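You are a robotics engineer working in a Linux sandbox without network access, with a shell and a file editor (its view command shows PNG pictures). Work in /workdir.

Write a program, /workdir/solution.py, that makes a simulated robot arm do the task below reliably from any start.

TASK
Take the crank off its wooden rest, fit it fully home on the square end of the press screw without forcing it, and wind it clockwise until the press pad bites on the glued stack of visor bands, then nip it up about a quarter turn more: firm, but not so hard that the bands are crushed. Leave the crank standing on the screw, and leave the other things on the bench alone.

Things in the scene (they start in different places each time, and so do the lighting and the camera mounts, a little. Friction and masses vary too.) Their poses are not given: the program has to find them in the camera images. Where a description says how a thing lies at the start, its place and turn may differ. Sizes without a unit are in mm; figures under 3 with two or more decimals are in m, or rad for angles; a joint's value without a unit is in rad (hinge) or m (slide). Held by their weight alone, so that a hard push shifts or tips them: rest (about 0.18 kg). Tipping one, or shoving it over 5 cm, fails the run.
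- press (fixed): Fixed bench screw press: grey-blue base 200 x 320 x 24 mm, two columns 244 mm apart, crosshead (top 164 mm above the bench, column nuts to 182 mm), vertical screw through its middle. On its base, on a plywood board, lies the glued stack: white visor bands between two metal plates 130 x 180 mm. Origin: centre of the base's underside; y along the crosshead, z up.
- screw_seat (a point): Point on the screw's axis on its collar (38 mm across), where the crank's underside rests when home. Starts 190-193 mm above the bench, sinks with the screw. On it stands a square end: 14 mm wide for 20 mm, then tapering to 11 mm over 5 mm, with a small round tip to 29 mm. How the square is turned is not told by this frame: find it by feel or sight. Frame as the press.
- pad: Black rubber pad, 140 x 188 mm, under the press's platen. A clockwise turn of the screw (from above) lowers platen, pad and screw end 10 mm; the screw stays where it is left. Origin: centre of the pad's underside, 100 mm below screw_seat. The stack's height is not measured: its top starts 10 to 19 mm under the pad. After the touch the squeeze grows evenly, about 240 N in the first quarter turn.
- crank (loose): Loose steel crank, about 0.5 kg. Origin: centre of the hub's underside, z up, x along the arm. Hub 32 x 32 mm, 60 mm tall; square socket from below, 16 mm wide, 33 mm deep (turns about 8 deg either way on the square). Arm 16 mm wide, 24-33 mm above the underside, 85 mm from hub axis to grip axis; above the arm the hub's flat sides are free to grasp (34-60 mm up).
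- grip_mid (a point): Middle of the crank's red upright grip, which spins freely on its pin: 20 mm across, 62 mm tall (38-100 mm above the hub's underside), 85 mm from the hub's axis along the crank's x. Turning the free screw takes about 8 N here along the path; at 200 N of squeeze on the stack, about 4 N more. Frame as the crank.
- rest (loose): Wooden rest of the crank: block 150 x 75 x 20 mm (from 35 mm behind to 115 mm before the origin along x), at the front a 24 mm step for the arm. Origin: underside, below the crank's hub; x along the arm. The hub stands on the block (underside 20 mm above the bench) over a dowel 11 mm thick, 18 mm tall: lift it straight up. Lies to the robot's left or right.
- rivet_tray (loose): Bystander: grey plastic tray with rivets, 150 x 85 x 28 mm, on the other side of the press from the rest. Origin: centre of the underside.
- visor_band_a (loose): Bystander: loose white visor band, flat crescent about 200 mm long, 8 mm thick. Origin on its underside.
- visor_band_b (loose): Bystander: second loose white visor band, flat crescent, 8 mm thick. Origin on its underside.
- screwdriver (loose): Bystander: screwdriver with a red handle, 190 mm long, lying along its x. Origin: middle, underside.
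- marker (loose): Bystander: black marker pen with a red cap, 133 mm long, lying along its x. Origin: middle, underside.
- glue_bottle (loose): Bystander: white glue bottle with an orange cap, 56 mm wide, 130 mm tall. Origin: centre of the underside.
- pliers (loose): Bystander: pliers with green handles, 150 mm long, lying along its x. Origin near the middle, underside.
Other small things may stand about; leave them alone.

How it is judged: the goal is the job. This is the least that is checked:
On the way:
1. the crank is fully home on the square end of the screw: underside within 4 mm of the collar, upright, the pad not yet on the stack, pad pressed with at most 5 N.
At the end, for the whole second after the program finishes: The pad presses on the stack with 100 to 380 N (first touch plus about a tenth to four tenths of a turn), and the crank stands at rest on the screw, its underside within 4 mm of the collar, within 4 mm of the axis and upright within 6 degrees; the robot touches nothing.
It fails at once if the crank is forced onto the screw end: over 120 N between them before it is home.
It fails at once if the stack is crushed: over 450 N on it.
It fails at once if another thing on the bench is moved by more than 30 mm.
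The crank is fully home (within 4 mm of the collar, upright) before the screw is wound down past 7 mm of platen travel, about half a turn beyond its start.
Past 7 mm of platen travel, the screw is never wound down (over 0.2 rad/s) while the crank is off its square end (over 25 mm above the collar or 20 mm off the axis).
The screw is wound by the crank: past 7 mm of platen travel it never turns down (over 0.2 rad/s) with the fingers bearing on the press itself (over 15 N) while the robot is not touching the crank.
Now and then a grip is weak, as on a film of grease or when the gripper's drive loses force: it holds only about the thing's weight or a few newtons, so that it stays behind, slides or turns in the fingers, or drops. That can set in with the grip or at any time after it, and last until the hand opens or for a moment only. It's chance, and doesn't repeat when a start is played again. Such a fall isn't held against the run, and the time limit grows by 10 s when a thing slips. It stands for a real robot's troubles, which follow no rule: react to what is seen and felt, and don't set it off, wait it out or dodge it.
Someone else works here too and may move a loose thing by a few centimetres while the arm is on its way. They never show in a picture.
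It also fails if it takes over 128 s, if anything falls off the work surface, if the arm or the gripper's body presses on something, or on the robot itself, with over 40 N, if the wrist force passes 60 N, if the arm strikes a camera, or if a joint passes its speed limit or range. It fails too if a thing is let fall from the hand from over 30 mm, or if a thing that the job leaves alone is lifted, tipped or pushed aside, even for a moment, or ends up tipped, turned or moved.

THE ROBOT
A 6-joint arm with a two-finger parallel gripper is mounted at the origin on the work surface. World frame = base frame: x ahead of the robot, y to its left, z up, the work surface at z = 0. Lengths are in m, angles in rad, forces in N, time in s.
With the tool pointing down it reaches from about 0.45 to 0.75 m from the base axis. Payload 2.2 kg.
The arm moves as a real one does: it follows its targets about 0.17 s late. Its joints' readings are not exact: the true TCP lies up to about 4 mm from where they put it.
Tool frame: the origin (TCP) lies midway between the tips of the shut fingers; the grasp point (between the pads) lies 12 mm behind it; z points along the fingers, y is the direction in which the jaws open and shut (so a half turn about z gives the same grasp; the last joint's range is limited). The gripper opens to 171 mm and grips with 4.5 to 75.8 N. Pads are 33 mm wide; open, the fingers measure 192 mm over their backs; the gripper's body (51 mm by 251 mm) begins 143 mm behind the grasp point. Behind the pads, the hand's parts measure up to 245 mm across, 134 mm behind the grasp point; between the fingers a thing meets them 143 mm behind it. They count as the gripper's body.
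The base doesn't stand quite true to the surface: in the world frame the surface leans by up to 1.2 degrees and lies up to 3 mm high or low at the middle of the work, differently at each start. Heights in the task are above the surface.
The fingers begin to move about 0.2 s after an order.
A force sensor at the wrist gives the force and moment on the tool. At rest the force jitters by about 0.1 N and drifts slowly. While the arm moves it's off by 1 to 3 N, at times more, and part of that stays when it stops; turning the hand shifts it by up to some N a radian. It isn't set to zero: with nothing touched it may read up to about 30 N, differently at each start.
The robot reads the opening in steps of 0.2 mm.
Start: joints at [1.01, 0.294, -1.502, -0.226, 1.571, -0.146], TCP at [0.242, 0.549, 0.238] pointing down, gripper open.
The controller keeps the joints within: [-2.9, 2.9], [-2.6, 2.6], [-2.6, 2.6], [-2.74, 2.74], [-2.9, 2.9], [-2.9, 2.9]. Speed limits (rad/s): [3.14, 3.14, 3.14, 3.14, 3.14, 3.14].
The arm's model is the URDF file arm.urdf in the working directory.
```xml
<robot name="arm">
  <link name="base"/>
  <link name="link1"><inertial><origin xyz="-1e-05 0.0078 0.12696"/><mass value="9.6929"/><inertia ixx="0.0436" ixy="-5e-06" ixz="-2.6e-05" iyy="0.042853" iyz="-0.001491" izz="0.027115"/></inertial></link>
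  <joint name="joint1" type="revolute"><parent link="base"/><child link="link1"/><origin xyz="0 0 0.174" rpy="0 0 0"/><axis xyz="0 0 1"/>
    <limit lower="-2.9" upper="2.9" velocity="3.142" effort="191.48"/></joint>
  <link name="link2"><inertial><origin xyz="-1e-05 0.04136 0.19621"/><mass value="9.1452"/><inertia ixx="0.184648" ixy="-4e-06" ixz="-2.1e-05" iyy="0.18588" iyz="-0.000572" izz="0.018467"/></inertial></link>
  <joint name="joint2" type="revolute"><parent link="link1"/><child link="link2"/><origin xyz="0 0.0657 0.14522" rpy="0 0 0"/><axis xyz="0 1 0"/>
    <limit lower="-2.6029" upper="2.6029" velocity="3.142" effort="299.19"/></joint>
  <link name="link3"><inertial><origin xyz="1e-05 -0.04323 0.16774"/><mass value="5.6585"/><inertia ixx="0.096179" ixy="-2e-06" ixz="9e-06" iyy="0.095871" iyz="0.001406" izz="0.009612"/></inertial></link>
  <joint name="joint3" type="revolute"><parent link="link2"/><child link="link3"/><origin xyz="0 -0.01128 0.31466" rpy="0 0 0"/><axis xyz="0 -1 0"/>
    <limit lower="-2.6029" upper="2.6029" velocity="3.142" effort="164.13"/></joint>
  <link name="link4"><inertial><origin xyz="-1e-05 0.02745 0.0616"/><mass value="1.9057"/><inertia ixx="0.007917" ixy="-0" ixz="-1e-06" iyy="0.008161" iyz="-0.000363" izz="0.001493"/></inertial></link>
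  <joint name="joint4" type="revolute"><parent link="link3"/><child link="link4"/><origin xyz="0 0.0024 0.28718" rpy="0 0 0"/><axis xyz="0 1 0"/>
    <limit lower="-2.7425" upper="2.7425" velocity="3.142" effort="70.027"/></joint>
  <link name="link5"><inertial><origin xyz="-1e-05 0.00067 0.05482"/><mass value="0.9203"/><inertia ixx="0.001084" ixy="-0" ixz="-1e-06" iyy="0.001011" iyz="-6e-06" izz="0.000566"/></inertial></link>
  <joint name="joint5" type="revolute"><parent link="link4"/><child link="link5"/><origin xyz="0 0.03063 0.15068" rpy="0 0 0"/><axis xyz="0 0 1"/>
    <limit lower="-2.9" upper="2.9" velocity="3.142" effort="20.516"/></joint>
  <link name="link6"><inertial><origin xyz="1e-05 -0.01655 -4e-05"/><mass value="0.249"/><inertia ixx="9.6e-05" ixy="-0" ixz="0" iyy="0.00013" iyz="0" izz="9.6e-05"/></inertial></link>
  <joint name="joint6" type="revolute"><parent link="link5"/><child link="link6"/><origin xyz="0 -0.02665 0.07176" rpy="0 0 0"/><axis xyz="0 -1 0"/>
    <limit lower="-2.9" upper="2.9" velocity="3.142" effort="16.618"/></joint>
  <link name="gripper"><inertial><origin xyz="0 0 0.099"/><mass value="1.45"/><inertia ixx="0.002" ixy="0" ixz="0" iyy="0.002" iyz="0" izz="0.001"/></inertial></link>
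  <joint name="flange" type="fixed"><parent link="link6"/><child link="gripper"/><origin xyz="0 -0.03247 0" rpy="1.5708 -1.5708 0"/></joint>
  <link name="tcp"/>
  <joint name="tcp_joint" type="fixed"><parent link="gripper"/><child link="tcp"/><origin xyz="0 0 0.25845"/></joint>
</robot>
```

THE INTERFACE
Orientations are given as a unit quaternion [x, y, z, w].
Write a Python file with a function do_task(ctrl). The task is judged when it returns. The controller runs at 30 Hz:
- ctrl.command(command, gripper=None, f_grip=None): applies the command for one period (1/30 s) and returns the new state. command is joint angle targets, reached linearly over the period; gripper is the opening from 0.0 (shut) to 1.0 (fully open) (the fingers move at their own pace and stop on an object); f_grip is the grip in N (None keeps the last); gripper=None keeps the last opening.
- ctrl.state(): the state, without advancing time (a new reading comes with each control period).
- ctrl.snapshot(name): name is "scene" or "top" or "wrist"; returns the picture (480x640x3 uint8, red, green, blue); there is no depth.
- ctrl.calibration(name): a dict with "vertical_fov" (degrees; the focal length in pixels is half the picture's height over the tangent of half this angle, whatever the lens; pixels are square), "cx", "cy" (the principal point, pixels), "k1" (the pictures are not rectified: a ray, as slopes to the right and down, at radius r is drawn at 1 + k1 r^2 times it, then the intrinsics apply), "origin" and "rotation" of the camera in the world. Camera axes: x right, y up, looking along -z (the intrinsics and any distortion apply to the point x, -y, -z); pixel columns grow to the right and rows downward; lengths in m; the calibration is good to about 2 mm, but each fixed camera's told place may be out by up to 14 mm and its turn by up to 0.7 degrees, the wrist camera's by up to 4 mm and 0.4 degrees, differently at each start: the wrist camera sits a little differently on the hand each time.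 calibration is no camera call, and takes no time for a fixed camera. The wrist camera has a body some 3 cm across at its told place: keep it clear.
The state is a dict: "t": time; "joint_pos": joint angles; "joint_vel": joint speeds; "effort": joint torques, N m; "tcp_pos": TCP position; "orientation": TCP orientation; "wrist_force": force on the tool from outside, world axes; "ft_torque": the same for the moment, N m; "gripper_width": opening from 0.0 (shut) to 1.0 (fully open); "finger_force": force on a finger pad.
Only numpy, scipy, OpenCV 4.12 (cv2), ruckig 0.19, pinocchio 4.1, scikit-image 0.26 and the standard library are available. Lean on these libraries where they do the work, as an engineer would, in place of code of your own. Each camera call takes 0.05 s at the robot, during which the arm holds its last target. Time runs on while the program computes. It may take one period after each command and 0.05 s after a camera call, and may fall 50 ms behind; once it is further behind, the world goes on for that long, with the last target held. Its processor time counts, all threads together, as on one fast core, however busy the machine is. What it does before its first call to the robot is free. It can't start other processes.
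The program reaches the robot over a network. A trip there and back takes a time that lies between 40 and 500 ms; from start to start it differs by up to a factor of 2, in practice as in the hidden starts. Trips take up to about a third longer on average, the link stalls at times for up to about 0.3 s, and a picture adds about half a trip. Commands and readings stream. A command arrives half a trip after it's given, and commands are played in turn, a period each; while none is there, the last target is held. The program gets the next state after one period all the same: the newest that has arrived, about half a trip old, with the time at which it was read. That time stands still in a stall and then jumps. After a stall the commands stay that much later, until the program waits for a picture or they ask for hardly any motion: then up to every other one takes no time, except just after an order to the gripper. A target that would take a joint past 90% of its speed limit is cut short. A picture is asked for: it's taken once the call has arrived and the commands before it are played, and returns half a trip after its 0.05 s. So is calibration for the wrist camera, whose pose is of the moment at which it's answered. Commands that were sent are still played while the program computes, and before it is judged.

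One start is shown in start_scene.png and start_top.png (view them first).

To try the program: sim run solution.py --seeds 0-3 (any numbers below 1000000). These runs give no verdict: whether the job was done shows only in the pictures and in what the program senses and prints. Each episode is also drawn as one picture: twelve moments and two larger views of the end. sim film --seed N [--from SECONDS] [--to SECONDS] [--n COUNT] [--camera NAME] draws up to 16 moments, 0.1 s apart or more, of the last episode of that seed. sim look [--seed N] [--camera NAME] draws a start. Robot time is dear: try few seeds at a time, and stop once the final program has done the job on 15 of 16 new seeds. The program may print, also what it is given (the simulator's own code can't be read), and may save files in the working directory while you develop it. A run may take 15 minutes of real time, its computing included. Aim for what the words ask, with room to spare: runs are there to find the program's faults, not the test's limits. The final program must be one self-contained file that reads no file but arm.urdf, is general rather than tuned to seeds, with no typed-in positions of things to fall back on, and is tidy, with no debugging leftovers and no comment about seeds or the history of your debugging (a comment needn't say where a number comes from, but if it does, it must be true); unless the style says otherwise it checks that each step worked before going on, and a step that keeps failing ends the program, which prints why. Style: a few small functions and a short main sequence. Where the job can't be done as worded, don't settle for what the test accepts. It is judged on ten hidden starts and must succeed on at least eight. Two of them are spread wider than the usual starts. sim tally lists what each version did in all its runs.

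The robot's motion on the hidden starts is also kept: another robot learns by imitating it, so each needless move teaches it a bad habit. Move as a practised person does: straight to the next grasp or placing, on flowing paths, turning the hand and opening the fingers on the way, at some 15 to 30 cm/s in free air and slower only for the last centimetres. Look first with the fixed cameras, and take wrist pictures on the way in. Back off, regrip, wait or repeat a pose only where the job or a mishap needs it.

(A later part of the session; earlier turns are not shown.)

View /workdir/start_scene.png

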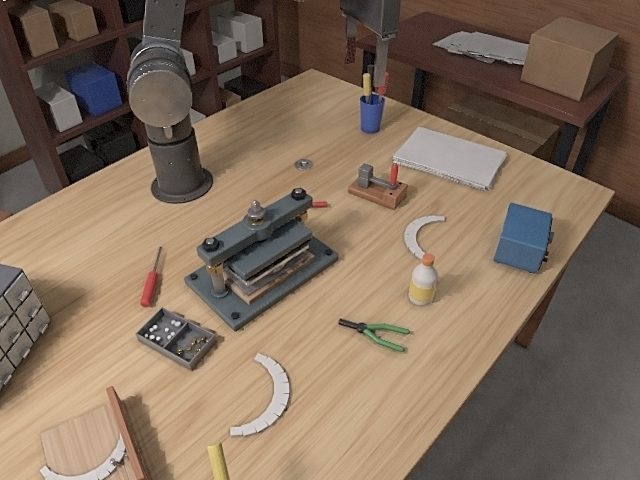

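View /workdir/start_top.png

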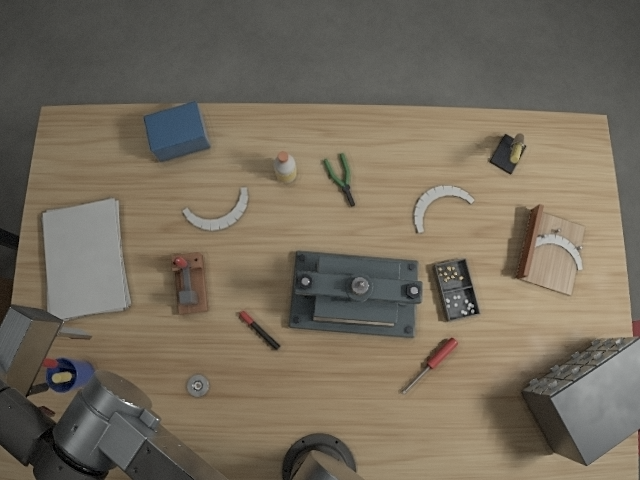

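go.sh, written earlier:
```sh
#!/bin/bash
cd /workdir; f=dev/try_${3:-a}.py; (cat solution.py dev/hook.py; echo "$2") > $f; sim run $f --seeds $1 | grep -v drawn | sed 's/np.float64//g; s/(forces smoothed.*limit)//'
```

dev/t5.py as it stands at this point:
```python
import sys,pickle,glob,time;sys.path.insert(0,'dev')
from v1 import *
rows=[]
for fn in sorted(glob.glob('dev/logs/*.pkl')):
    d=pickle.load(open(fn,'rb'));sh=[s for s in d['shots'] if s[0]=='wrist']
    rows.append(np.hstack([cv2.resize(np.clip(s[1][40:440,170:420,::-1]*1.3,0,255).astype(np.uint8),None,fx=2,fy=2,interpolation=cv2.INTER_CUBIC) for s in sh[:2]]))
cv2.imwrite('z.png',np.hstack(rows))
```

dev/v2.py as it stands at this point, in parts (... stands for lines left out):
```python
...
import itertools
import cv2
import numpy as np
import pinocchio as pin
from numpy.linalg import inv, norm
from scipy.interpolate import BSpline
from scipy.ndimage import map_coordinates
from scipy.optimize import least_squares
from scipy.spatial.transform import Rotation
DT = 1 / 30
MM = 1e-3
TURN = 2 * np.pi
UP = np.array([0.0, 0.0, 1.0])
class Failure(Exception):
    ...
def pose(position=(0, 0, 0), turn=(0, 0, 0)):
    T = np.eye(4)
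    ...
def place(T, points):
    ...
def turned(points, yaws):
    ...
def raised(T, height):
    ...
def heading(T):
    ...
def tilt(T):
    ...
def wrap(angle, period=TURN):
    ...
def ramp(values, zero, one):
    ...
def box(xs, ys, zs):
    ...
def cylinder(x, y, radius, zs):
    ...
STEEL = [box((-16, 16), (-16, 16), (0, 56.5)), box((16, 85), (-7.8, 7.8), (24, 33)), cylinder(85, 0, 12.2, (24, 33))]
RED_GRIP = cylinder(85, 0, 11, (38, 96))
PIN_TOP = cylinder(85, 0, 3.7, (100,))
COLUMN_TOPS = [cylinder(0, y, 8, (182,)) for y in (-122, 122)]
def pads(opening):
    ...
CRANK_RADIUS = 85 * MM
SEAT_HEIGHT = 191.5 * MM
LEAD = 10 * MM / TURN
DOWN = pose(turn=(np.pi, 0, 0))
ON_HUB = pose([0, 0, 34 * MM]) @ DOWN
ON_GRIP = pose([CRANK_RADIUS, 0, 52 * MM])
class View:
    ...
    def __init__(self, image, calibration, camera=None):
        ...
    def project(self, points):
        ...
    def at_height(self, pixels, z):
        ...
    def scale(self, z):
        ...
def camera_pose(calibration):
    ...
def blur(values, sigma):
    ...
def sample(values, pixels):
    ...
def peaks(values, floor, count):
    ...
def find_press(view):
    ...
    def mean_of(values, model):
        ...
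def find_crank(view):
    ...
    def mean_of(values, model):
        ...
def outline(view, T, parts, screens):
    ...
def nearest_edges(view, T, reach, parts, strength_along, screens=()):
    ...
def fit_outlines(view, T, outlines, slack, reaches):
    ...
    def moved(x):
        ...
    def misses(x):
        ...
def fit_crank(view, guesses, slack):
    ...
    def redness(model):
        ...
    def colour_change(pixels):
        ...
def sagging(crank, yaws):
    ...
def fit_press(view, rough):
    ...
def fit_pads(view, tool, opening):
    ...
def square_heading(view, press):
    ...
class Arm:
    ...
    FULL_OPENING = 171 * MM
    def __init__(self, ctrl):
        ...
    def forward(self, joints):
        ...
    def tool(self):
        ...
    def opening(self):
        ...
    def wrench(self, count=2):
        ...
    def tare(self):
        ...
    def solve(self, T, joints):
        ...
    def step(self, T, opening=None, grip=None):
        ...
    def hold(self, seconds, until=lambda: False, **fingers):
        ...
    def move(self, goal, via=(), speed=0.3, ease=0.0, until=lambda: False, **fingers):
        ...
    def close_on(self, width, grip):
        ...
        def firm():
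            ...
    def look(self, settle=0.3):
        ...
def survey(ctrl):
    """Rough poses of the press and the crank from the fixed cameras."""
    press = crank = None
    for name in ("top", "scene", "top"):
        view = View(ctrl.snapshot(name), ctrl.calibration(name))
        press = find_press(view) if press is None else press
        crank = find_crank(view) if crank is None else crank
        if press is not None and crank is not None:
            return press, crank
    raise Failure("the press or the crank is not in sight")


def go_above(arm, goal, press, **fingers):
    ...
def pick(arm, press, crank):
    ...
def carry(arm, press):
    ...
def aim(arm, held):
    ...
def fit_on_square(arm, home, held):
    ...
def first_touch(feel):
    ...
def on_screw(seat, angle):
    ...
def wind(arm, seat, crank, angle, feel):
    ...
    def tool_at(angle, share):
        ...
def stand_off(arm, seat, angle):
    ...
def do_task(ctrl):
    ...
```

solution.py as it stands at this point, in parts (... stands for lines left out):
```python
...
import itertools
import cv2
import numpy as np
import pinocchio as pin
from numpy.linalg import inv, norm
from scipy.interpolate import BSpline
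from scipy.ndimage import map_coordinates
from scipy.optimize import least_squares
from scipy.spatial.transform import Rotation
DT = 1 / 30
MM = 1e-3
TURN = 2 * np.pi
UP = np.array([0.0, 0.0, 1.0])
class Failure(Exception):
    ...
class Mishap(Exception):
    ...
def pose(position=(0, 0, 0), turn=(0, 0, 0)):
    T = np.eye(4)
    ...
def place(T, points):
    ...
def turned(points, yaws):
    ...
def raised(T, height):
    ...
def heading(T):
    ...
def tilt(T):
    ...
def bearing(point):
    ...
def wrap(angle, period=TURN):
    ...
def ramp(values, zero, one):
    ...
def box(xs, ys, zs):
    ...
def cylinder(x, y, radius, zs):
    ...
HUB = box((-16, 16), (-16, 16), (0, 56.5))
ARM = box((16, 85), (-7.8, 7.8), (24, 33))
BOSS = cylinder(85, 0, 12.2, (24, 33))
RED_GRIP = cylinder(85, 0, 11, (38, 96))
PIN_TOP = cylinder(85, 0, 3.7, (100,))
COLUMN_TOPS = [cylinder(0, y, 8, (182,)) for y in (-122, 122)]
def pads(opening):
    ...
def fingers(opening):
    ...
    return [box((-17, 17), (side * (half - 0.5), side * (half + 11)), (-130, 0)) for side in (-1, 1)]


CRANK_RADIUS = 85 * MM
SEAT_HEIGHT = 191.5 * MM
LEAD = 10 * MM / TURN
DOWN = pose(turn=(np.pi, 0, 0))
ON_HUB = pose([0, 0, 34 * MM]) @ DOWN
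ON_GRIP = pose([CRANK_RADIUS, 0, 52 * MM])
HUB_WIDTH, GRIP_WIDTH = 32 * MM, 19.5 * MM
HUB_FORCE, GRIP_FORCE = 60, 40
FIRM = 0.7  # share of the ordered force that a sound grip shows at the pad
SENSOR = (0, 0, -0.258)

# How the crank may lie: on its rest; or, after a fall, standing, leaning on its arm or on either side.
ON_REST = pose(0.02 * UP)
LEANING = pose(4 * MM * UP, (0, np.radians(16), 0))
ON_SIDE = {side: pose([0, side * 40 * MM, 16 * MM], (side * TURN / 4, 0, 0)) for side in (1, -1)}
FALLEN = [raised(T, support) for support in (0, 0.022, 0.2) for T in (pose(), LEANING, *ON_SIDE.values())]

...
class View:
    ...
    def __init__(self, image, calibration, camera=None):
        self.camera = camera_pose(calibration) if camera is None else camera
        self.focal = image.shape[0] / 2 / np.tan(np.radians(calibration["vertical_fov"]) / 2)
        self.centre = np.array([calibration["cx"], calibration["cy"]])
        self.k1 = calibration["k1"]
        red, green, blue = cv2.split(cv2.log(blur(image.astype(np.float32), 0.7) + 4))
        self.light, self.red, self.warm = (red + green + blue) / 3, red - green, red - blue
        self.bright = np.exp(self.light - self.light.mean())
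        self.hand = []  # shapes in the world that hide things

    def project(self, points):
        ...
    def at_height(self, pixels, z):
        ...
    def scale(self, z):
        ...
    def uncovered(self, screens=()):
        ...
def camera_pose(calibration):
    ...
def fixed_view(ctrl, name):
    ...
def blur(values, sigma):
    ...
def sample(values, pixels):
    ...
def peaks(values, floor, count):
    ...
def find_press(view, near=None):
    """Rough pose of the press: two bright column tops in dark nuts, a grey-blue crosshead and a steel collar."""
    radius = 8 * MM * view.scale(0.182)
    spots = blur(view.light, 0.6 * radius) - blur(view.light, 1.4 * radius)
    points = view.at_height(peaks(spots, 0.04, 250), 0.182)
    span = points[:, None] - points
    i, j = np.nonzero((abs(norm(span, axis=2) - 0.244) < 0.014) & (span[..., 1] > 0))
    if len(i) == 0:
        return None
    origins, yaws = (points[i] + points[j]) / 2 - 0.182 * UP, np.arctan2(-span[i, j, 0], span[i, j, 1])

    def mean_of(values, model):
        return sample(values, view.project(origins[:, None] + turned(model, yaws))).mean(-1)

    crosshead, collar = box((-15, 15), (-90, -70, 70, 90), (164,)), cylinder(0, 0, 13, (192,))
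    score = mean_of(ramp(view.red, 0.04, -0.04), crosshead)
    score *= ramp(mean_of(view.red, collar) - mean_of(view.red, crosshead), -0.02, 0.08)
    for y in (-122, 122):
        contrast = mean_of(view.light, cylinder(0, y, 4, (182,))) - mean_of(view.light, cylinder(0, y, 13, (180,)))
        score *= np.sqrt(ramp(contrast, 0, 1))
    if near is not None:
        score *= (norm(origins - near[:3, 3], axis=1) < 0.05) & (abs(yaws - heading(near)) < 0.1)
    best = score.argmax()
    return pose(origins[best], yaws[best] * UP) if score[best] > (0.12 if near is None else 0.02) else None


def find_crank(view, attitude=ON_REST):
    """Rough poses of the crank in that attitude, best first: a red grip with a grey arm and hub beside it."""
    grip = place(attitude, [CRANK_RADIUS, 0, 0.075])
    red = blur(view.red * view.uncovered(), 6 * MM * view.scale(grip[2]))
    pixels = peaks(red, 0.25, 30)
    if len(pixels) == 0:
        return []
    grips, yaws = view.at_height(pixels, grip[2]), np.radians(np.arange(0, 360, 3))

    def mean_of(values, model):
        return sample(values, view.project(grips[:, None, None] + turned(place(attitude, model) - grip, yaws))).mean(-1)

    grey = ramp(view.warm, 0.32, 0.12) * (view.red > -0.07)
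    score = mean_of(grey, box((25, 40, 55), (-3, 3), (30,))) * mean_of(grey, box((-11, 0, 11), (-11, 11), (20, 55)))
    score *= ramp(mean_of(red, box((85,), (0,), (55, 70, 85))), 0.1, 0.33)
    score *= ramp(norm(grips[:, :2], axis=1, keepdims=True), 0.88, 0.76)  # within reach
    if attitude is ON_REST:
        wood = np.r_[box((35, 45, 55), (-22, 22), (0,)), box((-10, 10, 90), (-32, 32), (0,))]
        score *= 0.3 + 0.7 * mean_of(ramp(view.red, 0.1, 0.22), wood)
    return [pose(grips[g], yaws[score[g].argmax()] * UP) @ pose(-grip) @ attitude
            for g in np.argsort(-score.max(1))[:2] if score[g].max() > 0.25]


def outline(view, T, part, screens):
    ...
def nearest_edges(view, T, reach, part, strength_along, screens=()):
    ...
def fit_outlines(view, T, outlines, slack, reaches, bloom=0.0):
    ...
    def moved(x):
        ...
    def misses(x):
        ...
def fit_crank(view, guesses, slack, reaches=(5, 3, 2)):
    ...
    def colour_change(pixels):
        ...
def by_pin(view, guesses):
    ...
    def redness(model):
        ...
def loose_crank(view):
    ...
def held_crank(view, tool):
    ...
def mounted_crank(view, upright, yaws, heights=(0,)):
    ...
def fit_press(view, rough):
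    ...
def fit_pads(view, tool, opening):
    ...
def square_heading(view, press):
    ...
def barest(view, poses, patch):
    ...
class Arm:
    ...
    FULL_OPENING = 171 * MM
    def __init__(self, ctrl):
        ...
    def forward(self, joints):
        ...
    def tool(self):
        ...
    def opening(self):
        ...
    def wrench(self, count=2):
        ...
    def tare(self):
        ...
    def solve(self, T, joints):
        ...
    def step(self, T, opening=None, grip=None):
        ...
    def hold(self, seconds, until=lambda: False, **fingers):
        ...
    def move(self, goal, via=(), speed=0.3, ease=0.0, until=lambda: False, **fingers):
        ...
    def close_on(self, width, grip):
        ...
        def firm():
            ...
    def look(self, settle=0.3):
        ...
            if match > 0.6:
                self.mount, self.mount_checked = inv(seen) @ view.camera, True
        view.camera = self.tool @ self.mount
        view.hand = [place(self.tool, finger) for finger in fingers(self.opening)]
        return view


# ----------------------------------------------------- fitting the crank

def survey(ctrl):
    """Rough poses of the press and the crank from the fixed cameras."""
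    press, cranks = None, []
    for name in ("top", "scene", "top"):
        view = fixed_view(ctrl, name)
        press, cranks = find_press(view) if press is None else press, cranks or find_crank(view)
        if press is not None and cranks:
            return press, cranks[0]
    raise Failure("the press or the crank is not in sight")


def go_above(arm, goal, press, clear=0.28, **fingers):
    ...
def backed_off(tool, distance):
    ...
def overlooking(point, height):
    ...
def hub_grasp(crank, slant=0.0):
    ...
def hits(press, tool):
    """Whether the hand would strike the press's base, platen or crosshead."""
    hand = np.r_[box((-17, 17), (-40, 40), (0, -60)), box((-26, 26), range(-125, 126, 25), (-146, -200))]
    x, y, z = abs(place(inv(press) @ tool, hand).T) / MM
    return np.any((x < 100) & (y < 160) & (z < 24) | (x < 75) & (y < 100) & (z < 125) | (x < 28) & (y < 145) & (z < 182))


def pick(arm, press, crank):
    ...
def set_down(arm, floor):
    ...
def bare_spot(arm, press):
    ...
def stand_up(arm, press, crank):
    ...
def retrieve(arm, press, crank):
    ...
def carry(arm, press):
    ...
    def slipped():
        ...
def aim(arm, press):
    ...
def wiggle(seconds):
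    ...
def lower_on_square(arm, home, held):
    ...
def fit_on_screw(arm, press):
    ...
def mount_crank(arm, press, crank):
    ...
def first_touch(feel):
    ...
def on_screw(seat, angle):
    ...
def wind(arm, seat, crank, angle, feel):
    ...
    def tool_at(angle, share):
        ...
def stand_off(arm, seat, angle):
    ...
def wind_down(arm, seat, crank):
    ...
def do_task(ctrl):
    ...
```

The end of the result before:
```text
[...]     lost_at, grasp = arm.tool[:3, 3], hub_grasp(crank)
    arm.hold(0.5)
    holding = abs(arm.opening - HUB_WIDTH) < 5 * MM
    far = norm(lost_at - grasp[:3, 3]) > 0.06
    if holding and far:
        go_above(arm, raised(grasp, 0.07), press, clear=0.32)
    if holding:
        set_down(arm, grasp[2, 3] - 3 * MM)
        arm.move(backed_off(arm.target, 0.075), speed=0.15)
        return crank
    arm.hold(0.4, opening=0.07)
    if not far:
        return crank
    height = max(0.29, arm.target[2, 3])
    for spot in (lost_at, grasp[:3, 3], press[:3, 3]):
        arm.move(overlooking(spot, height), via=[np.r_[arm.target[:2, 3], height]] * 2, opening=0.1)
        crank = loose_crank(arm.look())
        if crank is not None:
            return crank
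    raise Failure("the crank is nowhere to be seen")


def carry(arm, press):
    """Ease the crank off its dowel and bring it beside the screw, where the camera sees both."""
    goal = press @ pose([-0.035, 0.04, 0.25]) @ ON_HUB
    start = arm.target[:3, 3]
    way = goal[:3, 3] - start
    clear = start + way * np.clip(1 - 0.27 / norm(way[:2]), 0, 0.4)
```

```bash
cd /workdir && cat > dev/t37.py <<'E'
import sys,pickle,glob,numpy as np,cv2
src=open('solution.py').read()
src=src.replace("    return [pose(grips[g]","    o=np.argsort(-score.max(1))[:3]; SK[:]=[(round(float(score[g].max()),2),grips[g,:2].round(2).tolist()) for g in o]\n    return [pose(grips[g]")
SK=[]; exec(src)
seen=set()
for f in sorted(glob.glob('dev/logs/*.pkl')):
    L=pickle.load(open(f,'rb')); key=tuple(np.round(L['cal']['top']['origin'],4))
    if key in seen: continue
    seen.add(key); find_crank(View(L['shots'][0][1],L['cal']['top'])); print(SK)
E
python dev/t37.py
```

```text
[(0.64, [0.63, 0.23]), (0.25, [0.05, -0.8]), (0.22, [0.57, -0.52])]
[(0.83, [0.5, 0.32]), (0.21, [0.07, -0.82]), (0.18, [0.05, -0.82])]
[(0.8, [0.5, 0.37]), (0.25, [0.14, 0.67]), (0.14, [0.25, 0.67])]
[(0.83, [0.46, 0.36]), (0.31, [0.38, -0.16]), (0.24, [0.12, 0.68])]
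[(0.69, [0.61, -0.28]), (0.32, [0.08, -0.8]), (0.26, [0.56, -0.51])]
[(0.79, [0.47, 0.31]), (0.17, [0.25, 0.66]), (0.1, [0.38, -0.23])]
[(0.72, [0.56, -0.34]), (0.21, [0.15, 0.66]), (0.2, [0.27, 0.67])]
[(0.92, [0.58, 0.19]), (0.12, [0.25, 0.67]), (0.11, [0.36, 0.22])]
[(0.64, [0.53, -0.37]), (0.35, [0.56, -0.51]), (0.28, [0.06, -0.8])]
[(0.58, [0.48, -0.42]), (0.31, [0.55, -0.52]), (0.26, [0.57, -0.52])]
[(0.73, [0.56, 0.3]), (0.33, [0.14, 0.68]), (0.15, [0.26, 0.68])]
[(0.75, [0.63, 0.26]), (0.26, [0.13, 0.68]), (0.24, [0.06, -0.8])]
[(0.7, [0.59, 0.4]), (0.25, [0.25, 0.68]), (0.22, [0.4, -0.2])]
[(0.76, [0.6, -0.38]), (0.33, [0.55, -0.53]), (0.32, [0.13, 0.66])]
[(0.62, [0.56, 0.28]), (0.21, [0.36, -0.21]), (0.19, [0.11, 0.69])]
[(0.67, [0.54, 0.37]), (0.27, [0.06, -0.79]), (0.2, [0.06, -0.82])]
[(0.75, [0.64, 0.18]), (0.22, [0.26, 0.68]), (0.17, [0.14, 0.69])]
[(0.78, [0.58, 0.25]), (0.13, [0.4, 0.11]), (0.12, [0.56, 0.26])]
[(0.71, [0.44, -0.36]), (0.25, [0.14, 0.68]), (0.24, [0.57, -0.49])]
[(0.72, [0.56, -0.34]), (0.22, [0.57, -0.53]), (0.18, [0.46, -0.11])]
[(0.7, [0.59, 0.25]), (0.22, [0.53, -0.52]), (0.15, [0.6, -0.54])]
[(0.81, [0.6, 0.2]), (0.31, [0.55, -0.49]), (0.27, [0.59, -0.5])]
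[(0.74, [0.55, 0.38]), (0.46, [0.23, 0.65]), (0.29, [0.43, -0.05])]
[(0.71, [0.59, 0.29]), (0.3, [0.05, -0.79]), (0.25, [0.12, 0.67])]
[(0.79, [0.58, 0.22]), (0.3, [0.57, -0.5]), (0.23, [0.06, -0.8])]
[(0.68, [0.55, 0.45]), (0.18, [0.6, -0.53]), (0.17, [0.54, 0.41])]
[(0.71, [0.48, -0.28]), (0.22, [0.6, -0.52]), (0.22, [0.07, -0.81])]
```

```bash
cd /workdir && python - <<'E'
s=open('solution.py').read()
def rep(a,b):
    global s
    assert s.count(a)==1,(s.count(a),a)
    s=s.replace(a,b)
rep('''    x, y, z = abs(place(inv(press) @ tool, hand).T) / MM
    return np.any((x < 100) & (y < 160) & (z < 24) | (x < 75) & (y < 100) & (z < 125) | (x < 28) & (y < 145) & (z < 182))
''','''    offsets = abs(place(inv(press) @ tool, hand)) / MM
    return any((offsets < corner).all(1).any() for corner in ((100, 160, 24), (75, 100, 125), (28, 145, 182)))
''')
rep('''        press, cranks = find_press(view) if press is None else press, cranks or find_crank(view)
''','''        press = find_press(view) if press is None else press
        cranks = cranks or find_crank(view)
''')
rep('''    """Rough pose of the press: two bright column tops in dark nuts, a grey-blue crosshead and a steel collar."""
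''','''    """Rough pose of the press: two bright column tops in dark nuts, a grey-blue crosshead and a steel collar.

    near is an earlier estimate that the result has to agree with.
    """
''')
rep('''# ----------------------------------------------------- fitting the crank''','''# ------------------------------------------------------- fitting the crank''')
rep('''SENSOR = (0, 0, -0.258)
''','''SENSOR = (0, 0, -0.258)  # the force sensor, in the tool frame
''')
rep('''ON_HUB = pose([0, 0, 34 * MM]) @ DOWN
ON_GRIP = pose([CRANK_RADIUS, 0, 52 * MM])
''','''ON_HUB = pose([0, 0, 34 * MM]) @ DOWN  # where the tool takes the crank, in the crank's frame
ON_GRIP = pose([CRANK_RADIUS, 0, 52 * MM])
''')
rep('''        self.hand = []  # shapes in the world that hide things''','''        self.hand = []  # the fingers' shapes in the world, where they hide things''')
open('solution.py','w').write(s)
E
awk 'length>120{print FILENAME": "FNR}' solution.py; python - <<'E'
import ast,re
s=open('/workdir/solution.py').read(); t=ast.parse(s)
names=[n.name for n in ast.walk(t) if isinstance(n,(ast.FunctionDef,ast.ClassDef))]+[x.id for n in t.body if isinstance(n,ast.Assign) for tt in n.targets for x in ast.walk(tt) if isinstance(x,ast.Name)]+[a.asname or a.name for n in t.body if isinstance(n,(ast.Import,ast.ImportFrom)) for a in n.names]
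print([n for n in names if len(re.findall(r'\b'+n+r'\b',s))<2], len(s.splitlines()))
E
python dev/t31.py | grep hits; sim run solution.py --seeds 100-103
```

```text
['do_task'] 818
hits False
hits False
hits False
hits False
hits True
hits False
seed 100: ran (28.72 s, 0.24 s of it while the program computed)
  peaks (forces smoothed over 0.04 s; joint_speed as a share of its limit): {'wrist_N': 21.45, 'joint_speed': 0.39}
  printed:
    done: the stack is nipped and the crank stands on the screw
seed 101: ran (31.57 s, 0.17 s of it while the program computed)
  peaks (forces smoothed over 0.04 s; joint_speed as a share of its limit): {'wrist_N': 26.88, 'joint_speed': 0.37}
  printed:
    done: the stack is nipped and the crank stands on the screw
seed 102: ran (28.5 s, 0.23 s of it while the program computed)
  peaks (forces smoothed over 0.04 s; joint_speed as a share of its limit): {'wrist_N': 39.1, 'joint_speed': 0.36}
  printed:
    done: the stack is nipped and the crank stands on the screw
seed 103: ran (28.59 s, 0.17 s of it while the program computed)
  peaks (forces smoothed over 0.04 s; joint_speed as a share of its limit): {'wrist_N': 25.76, 'joint_speed': 0.35}
  printed:
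    done: the stack is nipped and the crank stands on the screw
seed 100 drawn, picture: /workdir/pics/film_54_100.png
seed 101 drawn, picture: /workdir/pics/film_54_101.png
seed 102 drawn, picture: /workdir/pics/film_54_102.png
seed 103 drawn, picture: /workdir/pics/film_54_103.png
4 run
```

View /workdir/pics/film_54_102.png

```bash
cd /workdir && sim run solution.py --seeds 104-109 | sed 's/(forces smoothed.*limit)//'
```

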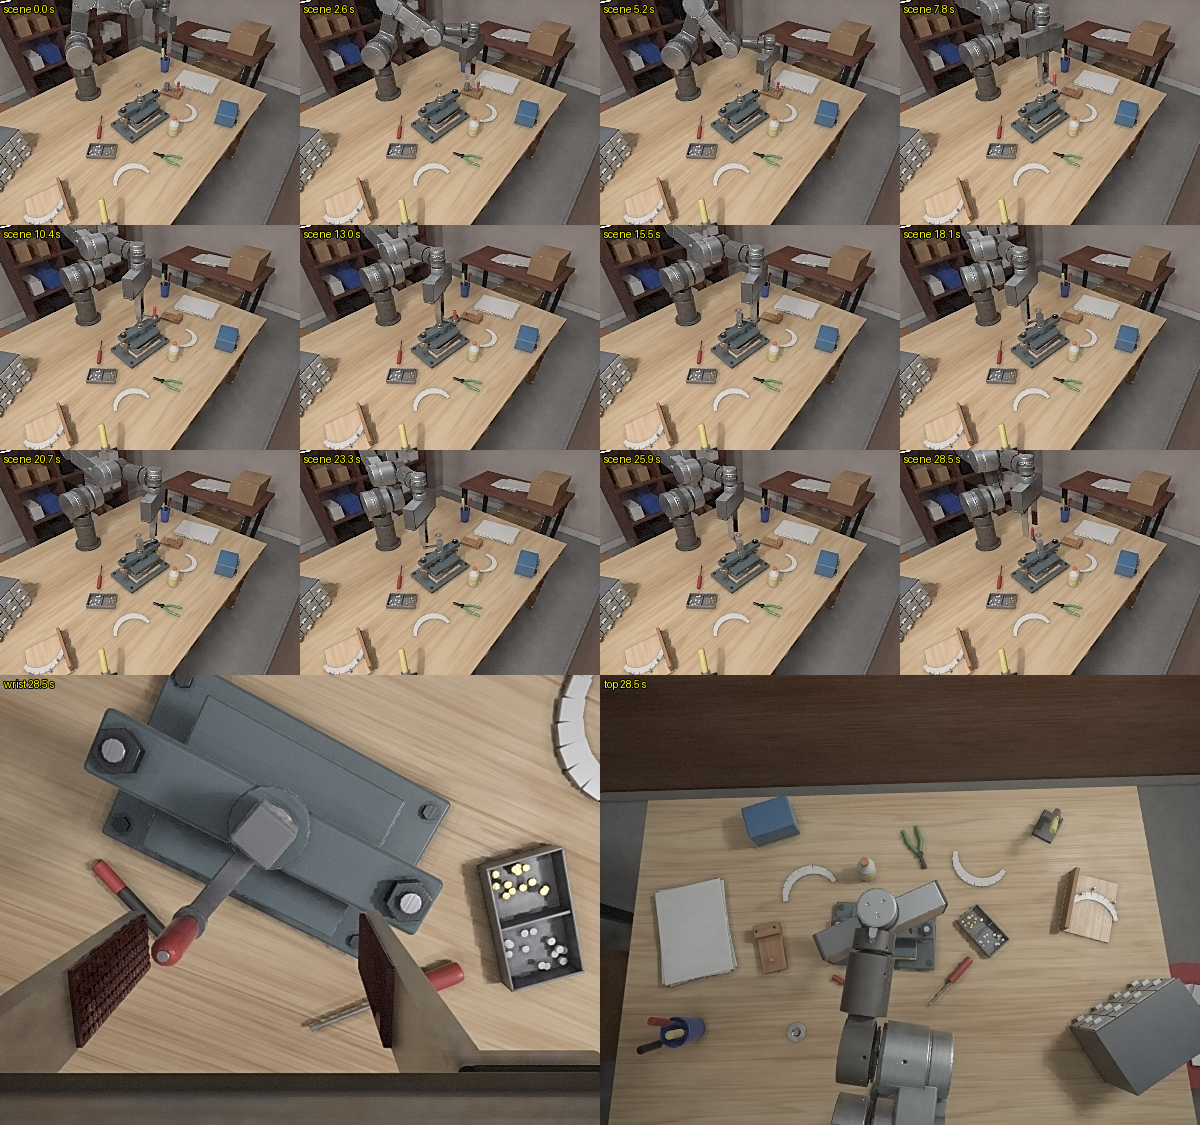

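```text
seed 104: ran (42.29 s, 0.18 s of it while the program computed)
  peaks : {'wrist_N': 18.61, 'joint_speed': 0.29}
  printed:
    the crank slipped on the way to the press
    done: the stack is nipped and the crank stands on the screw
seed 105: ran (32.31 s, 0.29 s of it while the program computed)
  peaks : {'wrist_N': 27.5, 'joint_speed': 0.42}
  printed:
    done: the stack is nipped and the crank stands on the screw
seed 106: ran (38.17 s, 0.22 s of it while the program computed)
  peaks : {'wrist_N': 22.88, 'joint_speed': 0.26}
  printed:
    the crank slipped on the way to the press
    done: the stack is nipped and the crank stands on the screw
seed 107: ran (27.65 s, 0.18 s of it while the program computed)
  peaks : {'wrist_N': 20.14, 'joint_speed': 0.39}
  printed:
    done: the stack is nipped and the crank stands on the screw
seed 108: ran (32.01 s, 0.12 s of it while the program computed)
  peaks : {'wrist_N': 24.46, 'joint_speed': 0.37}
  printed:
    done: the stack is nipped and the crank stands on the screw
seed 109: ran (29.89 s, 0.15 s of it while the program computed)
  peaks : {'wrist_N': 29.94, 'joint_speed': 0.4}
  printed:
    done: the stack is nipped and the crank stands on the screw
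seed 104 drawn, picture: /workdir/pics/film_60_104.png
seed 105 drawn, picture: /workdir/pics/film_60_105.png
seed 106 drawn, picture: /workdir/pics/film_60_106.png
seed 107 drawn, picture: /workdir/pics/film_60_107.png
seed 108 drawn, picture: /workdir/pics/film_60_108.png
seed 109 drawn, picture: /workdir/pics/film_60_109.png
6 run
```

```bash
cd /workdir && dev/go.sh 104,106 "" a; cat dev/t17.py
```

```text
seed 104: ran (31.45 s, 0.28 s of it while the program computed)
  peaks : {'wrist_N': 27.46, 'joint_speed': 0.3}
  printed:
     loose [ 580.68 -194.87   23.23    0.     -0.     -5.09] [0.9]
     held [ 0.43 -0.04 -4.25  0.37  0.51  0.05] [0.86]
     lowered True [-0.   -0.96  4.48 -0.    0.    0.  ] at [542.74  45.65] 4.2
     mounted [ 0.49 -0.92 -2.29  0.49  0.6  -0.48] [0.85]
     wound True 1.826 touch 1.576 F ((8.8), (14.6))
     mounted [-0.54 -0.54 -1.64  0.51 -1.01  8.96] [0.83]
    done: the stack is nipped and the crank stands on the screw
    dev/logs/1799220840286.pkl
seed 106: ran (32.32 s, 0.26 s of it while the program computed)
  peaks : {'wrist_N': 22.69, 'joint_speed': 0.26}
  printed:
     loose [ 466.44 -344.02   12.56    0.      0.     17.03] [0.91]
     held [-0.03  0.16 -0.19 -0.08 -0.89 -0.19] [0.91]
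     lowered True [ 0.04 -0.58 -0.13  0.    0.    0.48] at [528.79  37.49] 4.7
     mounted [ 0.44 -0.65 -0.18  0.52 -0.11 -0.38] [0.91]
     wound True 1.821 touch 1.586 F ((8.7), (15.9))
     mounted [-0.6  -0.74  0.14 -0.31 -1.02  7.32] [0.85]
    done: the stack is nipped and the crank stands on the screw
    dev/logs/1799220839503.pkl
2 run
from util import *
d=load([f for f in logs() if sys.argv[1] in f][0]);S=[s[3] for s in d['steps']];ims=[]
t=np.array([s['t'] for s in S]);F=np.array([s['wrist_force'] for s in S]);Mo=np.array([s['ft_torque'] for s in S]);P=np.array([s['tcp_pos'] for s in S]);ff=np.array([s['finger_force'] for s in S]);W=np.array([s['gripper_width'] for s in S])*171
C=np.array([fk(s[0]) for s in d['steps']]);yaw=np.degrees(np.arctan2(C[:,1,0],C[:,0,0]))
for n,i,k in d['marks']:
    if n=='fit':
        sl=slice(i+45,i+300);z=i+50
        ims.append(plot([(t[sl],F[sl,j]-F[z,j]) for j in range(3)]+[(t[sl],(Mo[sl,2]-Mo[z,2])*50),(t[sl],np.clip((P[sl,2]-k['home'][2,3])*1e3-34,-5,35)),(t[sl],np.clip(yaw[sl]-yaw[z],-30,30))],(1000,450),'Fx Fy Fz Mz*50 height yaw'))
    if n=='carry':
        sl=slice(i-40,i+70);ims.append(plot([(t[sl],F[sl,j]-F[i-40,j]) for j in range(3)]+[(t[sl],ff[sl]/5),(t[sl],np.clip(P[sl,2]-P[i,2],0,.03)*1e3),(t[sl],W[sl]/5)],(1000,450),'carry'))
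ims+=[ims[0]*0]*(len(ims)%2);cv2.imwrite('z.png',np.vstack([np.hstack(ims[i:i+2]) for i in range(0,len(ims),2)]))
```

```bash
cd /workdir && cat > dev/t38.py <<'E'
import sys,pickle,glob,numpy as np
sys.path.insert(0,'/workdir')
from solution import *
for f in sorted(glob.glob('dev/logs/*.pkl'))[11:]:
    L=pickle.load(open(f,'rb')); S=[s[3] for s in L['steps']]
    F=np.array([s['wrist_force'] for s in S]); P=np.array([s['tcp_pos'] for s in S]); ff=np.array([s['finger_force'] for s in S])
    out=[]
    for n,i,k in L['marks']:
        if n=='carry':
            j=max(s[3] for s in L['shots'] if s[3]<i); z=F[j-4:j+1,2].mean()
            w=[t for t in range(i,min(i+60,len(S))) if 0.005<P[t,2]-P[i,2]<0.018]
            if w: v=[F[t-3:t+1,2].mean()-z for t in w]; out.append(f'weight {max(v):.1f}..{min(v):.1f} pad min {ff[i:w[-1]].min():.0f}')
    print(f[-17:-4],out)
E
python dev/t38.py
```

```bash
cd /workdir && cat > dev/t39.py <<'E'
import sys,pickle,glob,numpy as np
sys.path.insert(0,'/workdir')
from solution import *
T=lambda st: pose(st['tcp_pos'],Rotation.from_quat(st['orientation']).as_rotvec())
R=[]
for f in sorted(glob.glob('dev/logs/*.pkl'))[11:]:
    L=pickle.load(open(f,'rb')); m=inv(T(L['steps'][0][3]))@camera_pose(L['cal']['wrist'])
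    fits=[x for x in L['marks'] if x[0]=='fit']
    if not fits or not any(x[0]=='wind' for x in L['marks']): continue
    i=fits[-1][1]; W=[s for s in L['shots'] if s[0]=='wrist']
    def V(w): 
        v=View(w[1],L['cal']['wrist'],T(w[2])@m); v.hand=[place(T(w[2]),x) for x in fingers(w[2]['gripper_width']*.171)]; return v
    v=V(W[0]); seen,_=fit_pads(v,T(W[0][2]),W[0][2]['gripper_width']*.171); m=inv(seen)@v.camera
    a=[w for w in W if w[3]<=i][-1]; b=[w for w in W if w[3]>i][0]
    p=find_press(View(L['shots'][0][1],L['cal']['top'])); v=V(a); P,_=fit_press(v,find_press(v,p)); held=held_crank(v,T(a[2]))
    h=((T(b[2])@held)[2,3]-P[2,3]-SEAT_HEIGHT)*1e3; R.append(h)
    print(f[-17:-4],'held z %.1f'%((ON_HUB@held)[2,3]*1e3),'landed %.1f'%h)
print(np.mean(R),np.std(R))
E
python dev/t39.py
```

```text
1799218453184 ['weight -3.9..-5.4 pad min 50']
1799218713537 ['weight -2.7..-4.2 pad min 50']
1799218713629 ['weight -2.8..-4.1 pad min 50']
1799218716094 ['weight -4.1..-5.7 pad min 50']
1799218718373 ['weight -4.2..-4.7 pad min 50']
1799218816214 ['weight -4.3..-5.2 pad min 50']
1799218819811 ['weight -4.4..-5.8 pad min 50']
1799218822073 ['weight -3.2..-4.4 pad min 50']
1799218823389 ['weight -5.7..-6.6 pad min 50']
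1799218843187 ['weight -4.8..-6.0 pad min 50']
1799218848293 ['weight -3.1..-4.3 pad min 50']
1799218851409 ['weight -5.2..-5.7 pad min 50']
1799218853465 ['weight -5.9..-7.0 pad min 50']
1799219263802 ['weight -3.8..-4.7 pad min 60']
1799219268529 ['weight -4.5..-5.7 pad min 60']
1799219284576 ['weight -2.9..-4.5 pad min 60']
1799219314993 ['weight -5.8..-7.1 pad min 60', 'weight -1.4..-2.4 pad min 21', 'weight -4.4..-5.9 pad min 60']
1799219607407 ['weight -5.8..-7.5 pad min 60']
1799219642297 ['weight -3.0..-4.5 pad min 60']
1799219677141 ['weight -3.2..-4.5 pad min 60']
1799219710577 ['weight -4.7..-5.8 pad min 60']
1799219794906 ['weight -3.2..-4.2 pad min 42', 'weight -3.5..-4.3 pad min 60']
1799219843266 ['weight -3.3..-4.6 pad min 60']
1799219869083 ['weight -3.3..-4.7 pad min 60']
1799219913567 ['weight -4.6..-6.1 pad min 60']
1799219919192 ['weight -3.3..-4.2 pad min 60']
1799220243479 ['weight -3.4..-4.3 pad min 60', 'weight -4.6..-5.4 pad min 60']
1799220286680 ['weight -4.3..-6.4 pad min 60']
1799220325652 ['weight -4.5..-5.6 pad min 60']
1799220466083 ['weight -3.1..-4.8 pad min 60', 'weight -5.2..-7.1 pad min 60']
1799220839503 ['weight -3.1..-4.2 pad min 60']
1799220840286 ['weight -2.6..-4.2 pad min 60']
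```

```text
1799218453184 held z 3.2 landed -0.4
1799218713537 held z 2.8 landed 0.2
1799218713629 held z 1.9 landed 1.5
1799218716094 held z 0.8 landed -0.6
1799218718373 held z 3.1 landed 0.1
1799218816214 held z 3.9 landed 1.9
1799218819811 held z 0.4 landed 1.0
1799218822073 held z 0.5 landed 1.1
1799218823389 held z 2.7 landed 1.4
1799218843187 held z 1.4 landed 1.7
1799218848293 held z 3.7 landed 1.4
1799218851409 held z -2.4 landed 0.5
1799218853465 held z 3.7 landed 1.5
1799219263802 held z 4.0 landed -0.3
1799219268529 held z -0.7 landed 1.2
1799219284576 held z 3.1 landed 1.8
1799219314993 held z 0.2 landed 0.1
1799219607407 held z 4.9 landed 0.3
1799219642297 held z 0.9 landed 2.3
1799219677141 held z -0.3 landed 0.5
1799219710577 held z 2.6 landed 0.2
1799219794906 held z 1.1 landed 1.6
1799219843266 held z -4.1 landed 2.1
1799220243479 held z 1.1 landed 0.2
1799220325652 held z 3.1 landed 1.4
1799220466083 held z -0.1 landed 0.5
1799220839503 held z 1.5 landed -0.2
1799220840286 held z -4.3 landed 4.2
0.9699570807690269 1.010767920697114
```

```bash
cd /workdir && cat > dev/t40.py <<'E'
import sys,pickle,glob,numpy as np,cv2
sys.path.insert(0,'/workdir')
from solution import *
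np.set_printoptions(precision=1,suppress=True,linewidth=220)
T=lambda st: pose(st['tcp_pos'],Rotation.from_quat(st['orientation']).as_rotvec())
L=pickle.load(open('dev/logs/1799220840286.pkl','rb')); m=inv(T(L['steps'][0][3]))@camera_pose(L['cal']['wrist'])
W=[s for s in L['shots'] if s[0]=='wrist']
def V(w): 
    v=View(w[1],L['cal']['wrist'],T(w[2])@m); v.hand=[place(T(w[2]),x) for x in fingers(w[2]['gripper_width']*.171)]; return v
v=V(W[0]); seen,q=fit_pads(v,T(W[0][2]),W[0][2]['gripper_width']*.171); print(q,(inv(T(W[0][2]))@seen)[:3,3]*1e3); m=inv(seen)@v.camera
ims=[]
for w,f in ((W[0],lambda v,w:loose_crank(v)),(W[1],lambda v,w:T(w[2])@held_crank(v,T(w[2])))):
    v=V(w); c=f(v,w); im=cv2.resize(w[1][...,::-1],None,fx=3,fy=3,interpolation=cv2.INTER_CUBIC)
    for p in (HUB,ARM,BOSS,PIN_TOP): cv2.polylines(im,[cv2.convexHull(np.int32(v.project(place(c,p))*3+1))],1,(0,255,0))
    ims.append(im[100:1150,500:1200])
cv2.imwrite('z.png',np.hstack(ims))
for lid in ('1799220840286','1799220839503','1799218713537','1799219284576','1799219607407'):
    L=pickle.load(open(f'dev/logs/{lid}.pkl','rb')); S=[s[3] for s in L['steps']]
    F=np.array([s['wrist_force'] for s in S]); P=np.array([s['tcp_pos'] for s in S]); i=L['marks'][0][1]
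    j=max(s[3] for s in L['shots'] if s[3]<i); z=F[j-4:j+1,2].mean()
    print(np.array([F[t-3:t+1,2].mean()-z for t in range(i,i+50,2)])); print((P[i:i+50:2,2]-P[i,2])*1e3)
E
python dev/t40.py
```

View /workdir/z.png

```text
0.49249252907687796 [-2.3 -0.5 -0.9]
[ 1.9  2.8  3.9  4.5  4.8  5.1  5.5  5.7  5.7  4.4  2.4 -0.2 -3.3 -4.5 -3.8 -2.6 -2.8 -4.  -4.9 -5.3 -5.2 -4.6 -3.4 -2.5 -2.2]
[  0.   -0.   -0.   -0.   -0.   -0.   -0.   -0.   -0.   -0.    0.    0.6   1.4   4.2   7.5  10.3  12.8  16.7  22.9  35.8  51.7  70.5  90.5 110.6 127.9]
[ 2.7  4.4  5.5  5.8  6.3  7.   7.3  7.3  6.2  3.2  0.  -2.5 -3.6 -3.2 -3.1 -3.2 -3.7 -4.6 -5.2 -5.8 -5.4 -3.9 -3.4 -3.7 -3.4]
[  0.   -0.   -0.   -0.   -0.   -0.   -0.   -0.   -0.   -0.    0.1   1.    3.6   6.9   9.3  11.9  15.   20.9  30.9  45.   62.3  78.7  99.5 117.1 133.9]
[ 1.7  2.8  3.5  4.2  4.8  5.2  5.4  5.5  4.8  2.9  0.6 -1.9 -3.4 -3.  -2.8 -3.2 -3.7 -4.6 -4.9 -4.9 -3.9 -2.3 -2.4 -2.6 -3.3]
[  0.   -0.   -0.   -0.   -0.   -0.   -0.   -0.    0.    0.    0.1   0.8   3.6   6.4   9.2  11.1  14.1  19.2  28.2  41.3  58.   76.6  95.4 113.3 132.3]
[ 1.2  2.3  3.6  4.3  4.8  5.3  5.5  5.4  3.9  1.4 -0.8 -3.1 -4.  -3.4 -2.9 -3.5 -4.5 -5.3 -5.7 -6.  -4.5 -2.6 -2.5 -2.4 -3. ]
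[  0.   -0.   -0.   -0.   -0.   -0.   -0.   -0.    0.    0.1   0.6   1.4   3.9   7.5   9.8  12.2  15.   23.   34.1  49.3  67.7  84.9 107.1 121.7 145.6]
[-0.1  1.7  3.   3.6  4.3  4.6  4.8  4.9  4.8  4.8  2.9 -0.8 -3.6 -5.7 -6.5 -5.9 -5.8 -6.1 -6.8 -8.  -8.7 -8.3 -7.1 -6.8 -6.4]
[ 0.  -0.  -0.  -0.  -0.  -0.  -0.  -0.  -0.  -0.   0.   0.   0.4  1.1  3.7  6.8  9.4 11.6 14.6 18.4 27.9 42.9 60.1 79.3 98.7]
```

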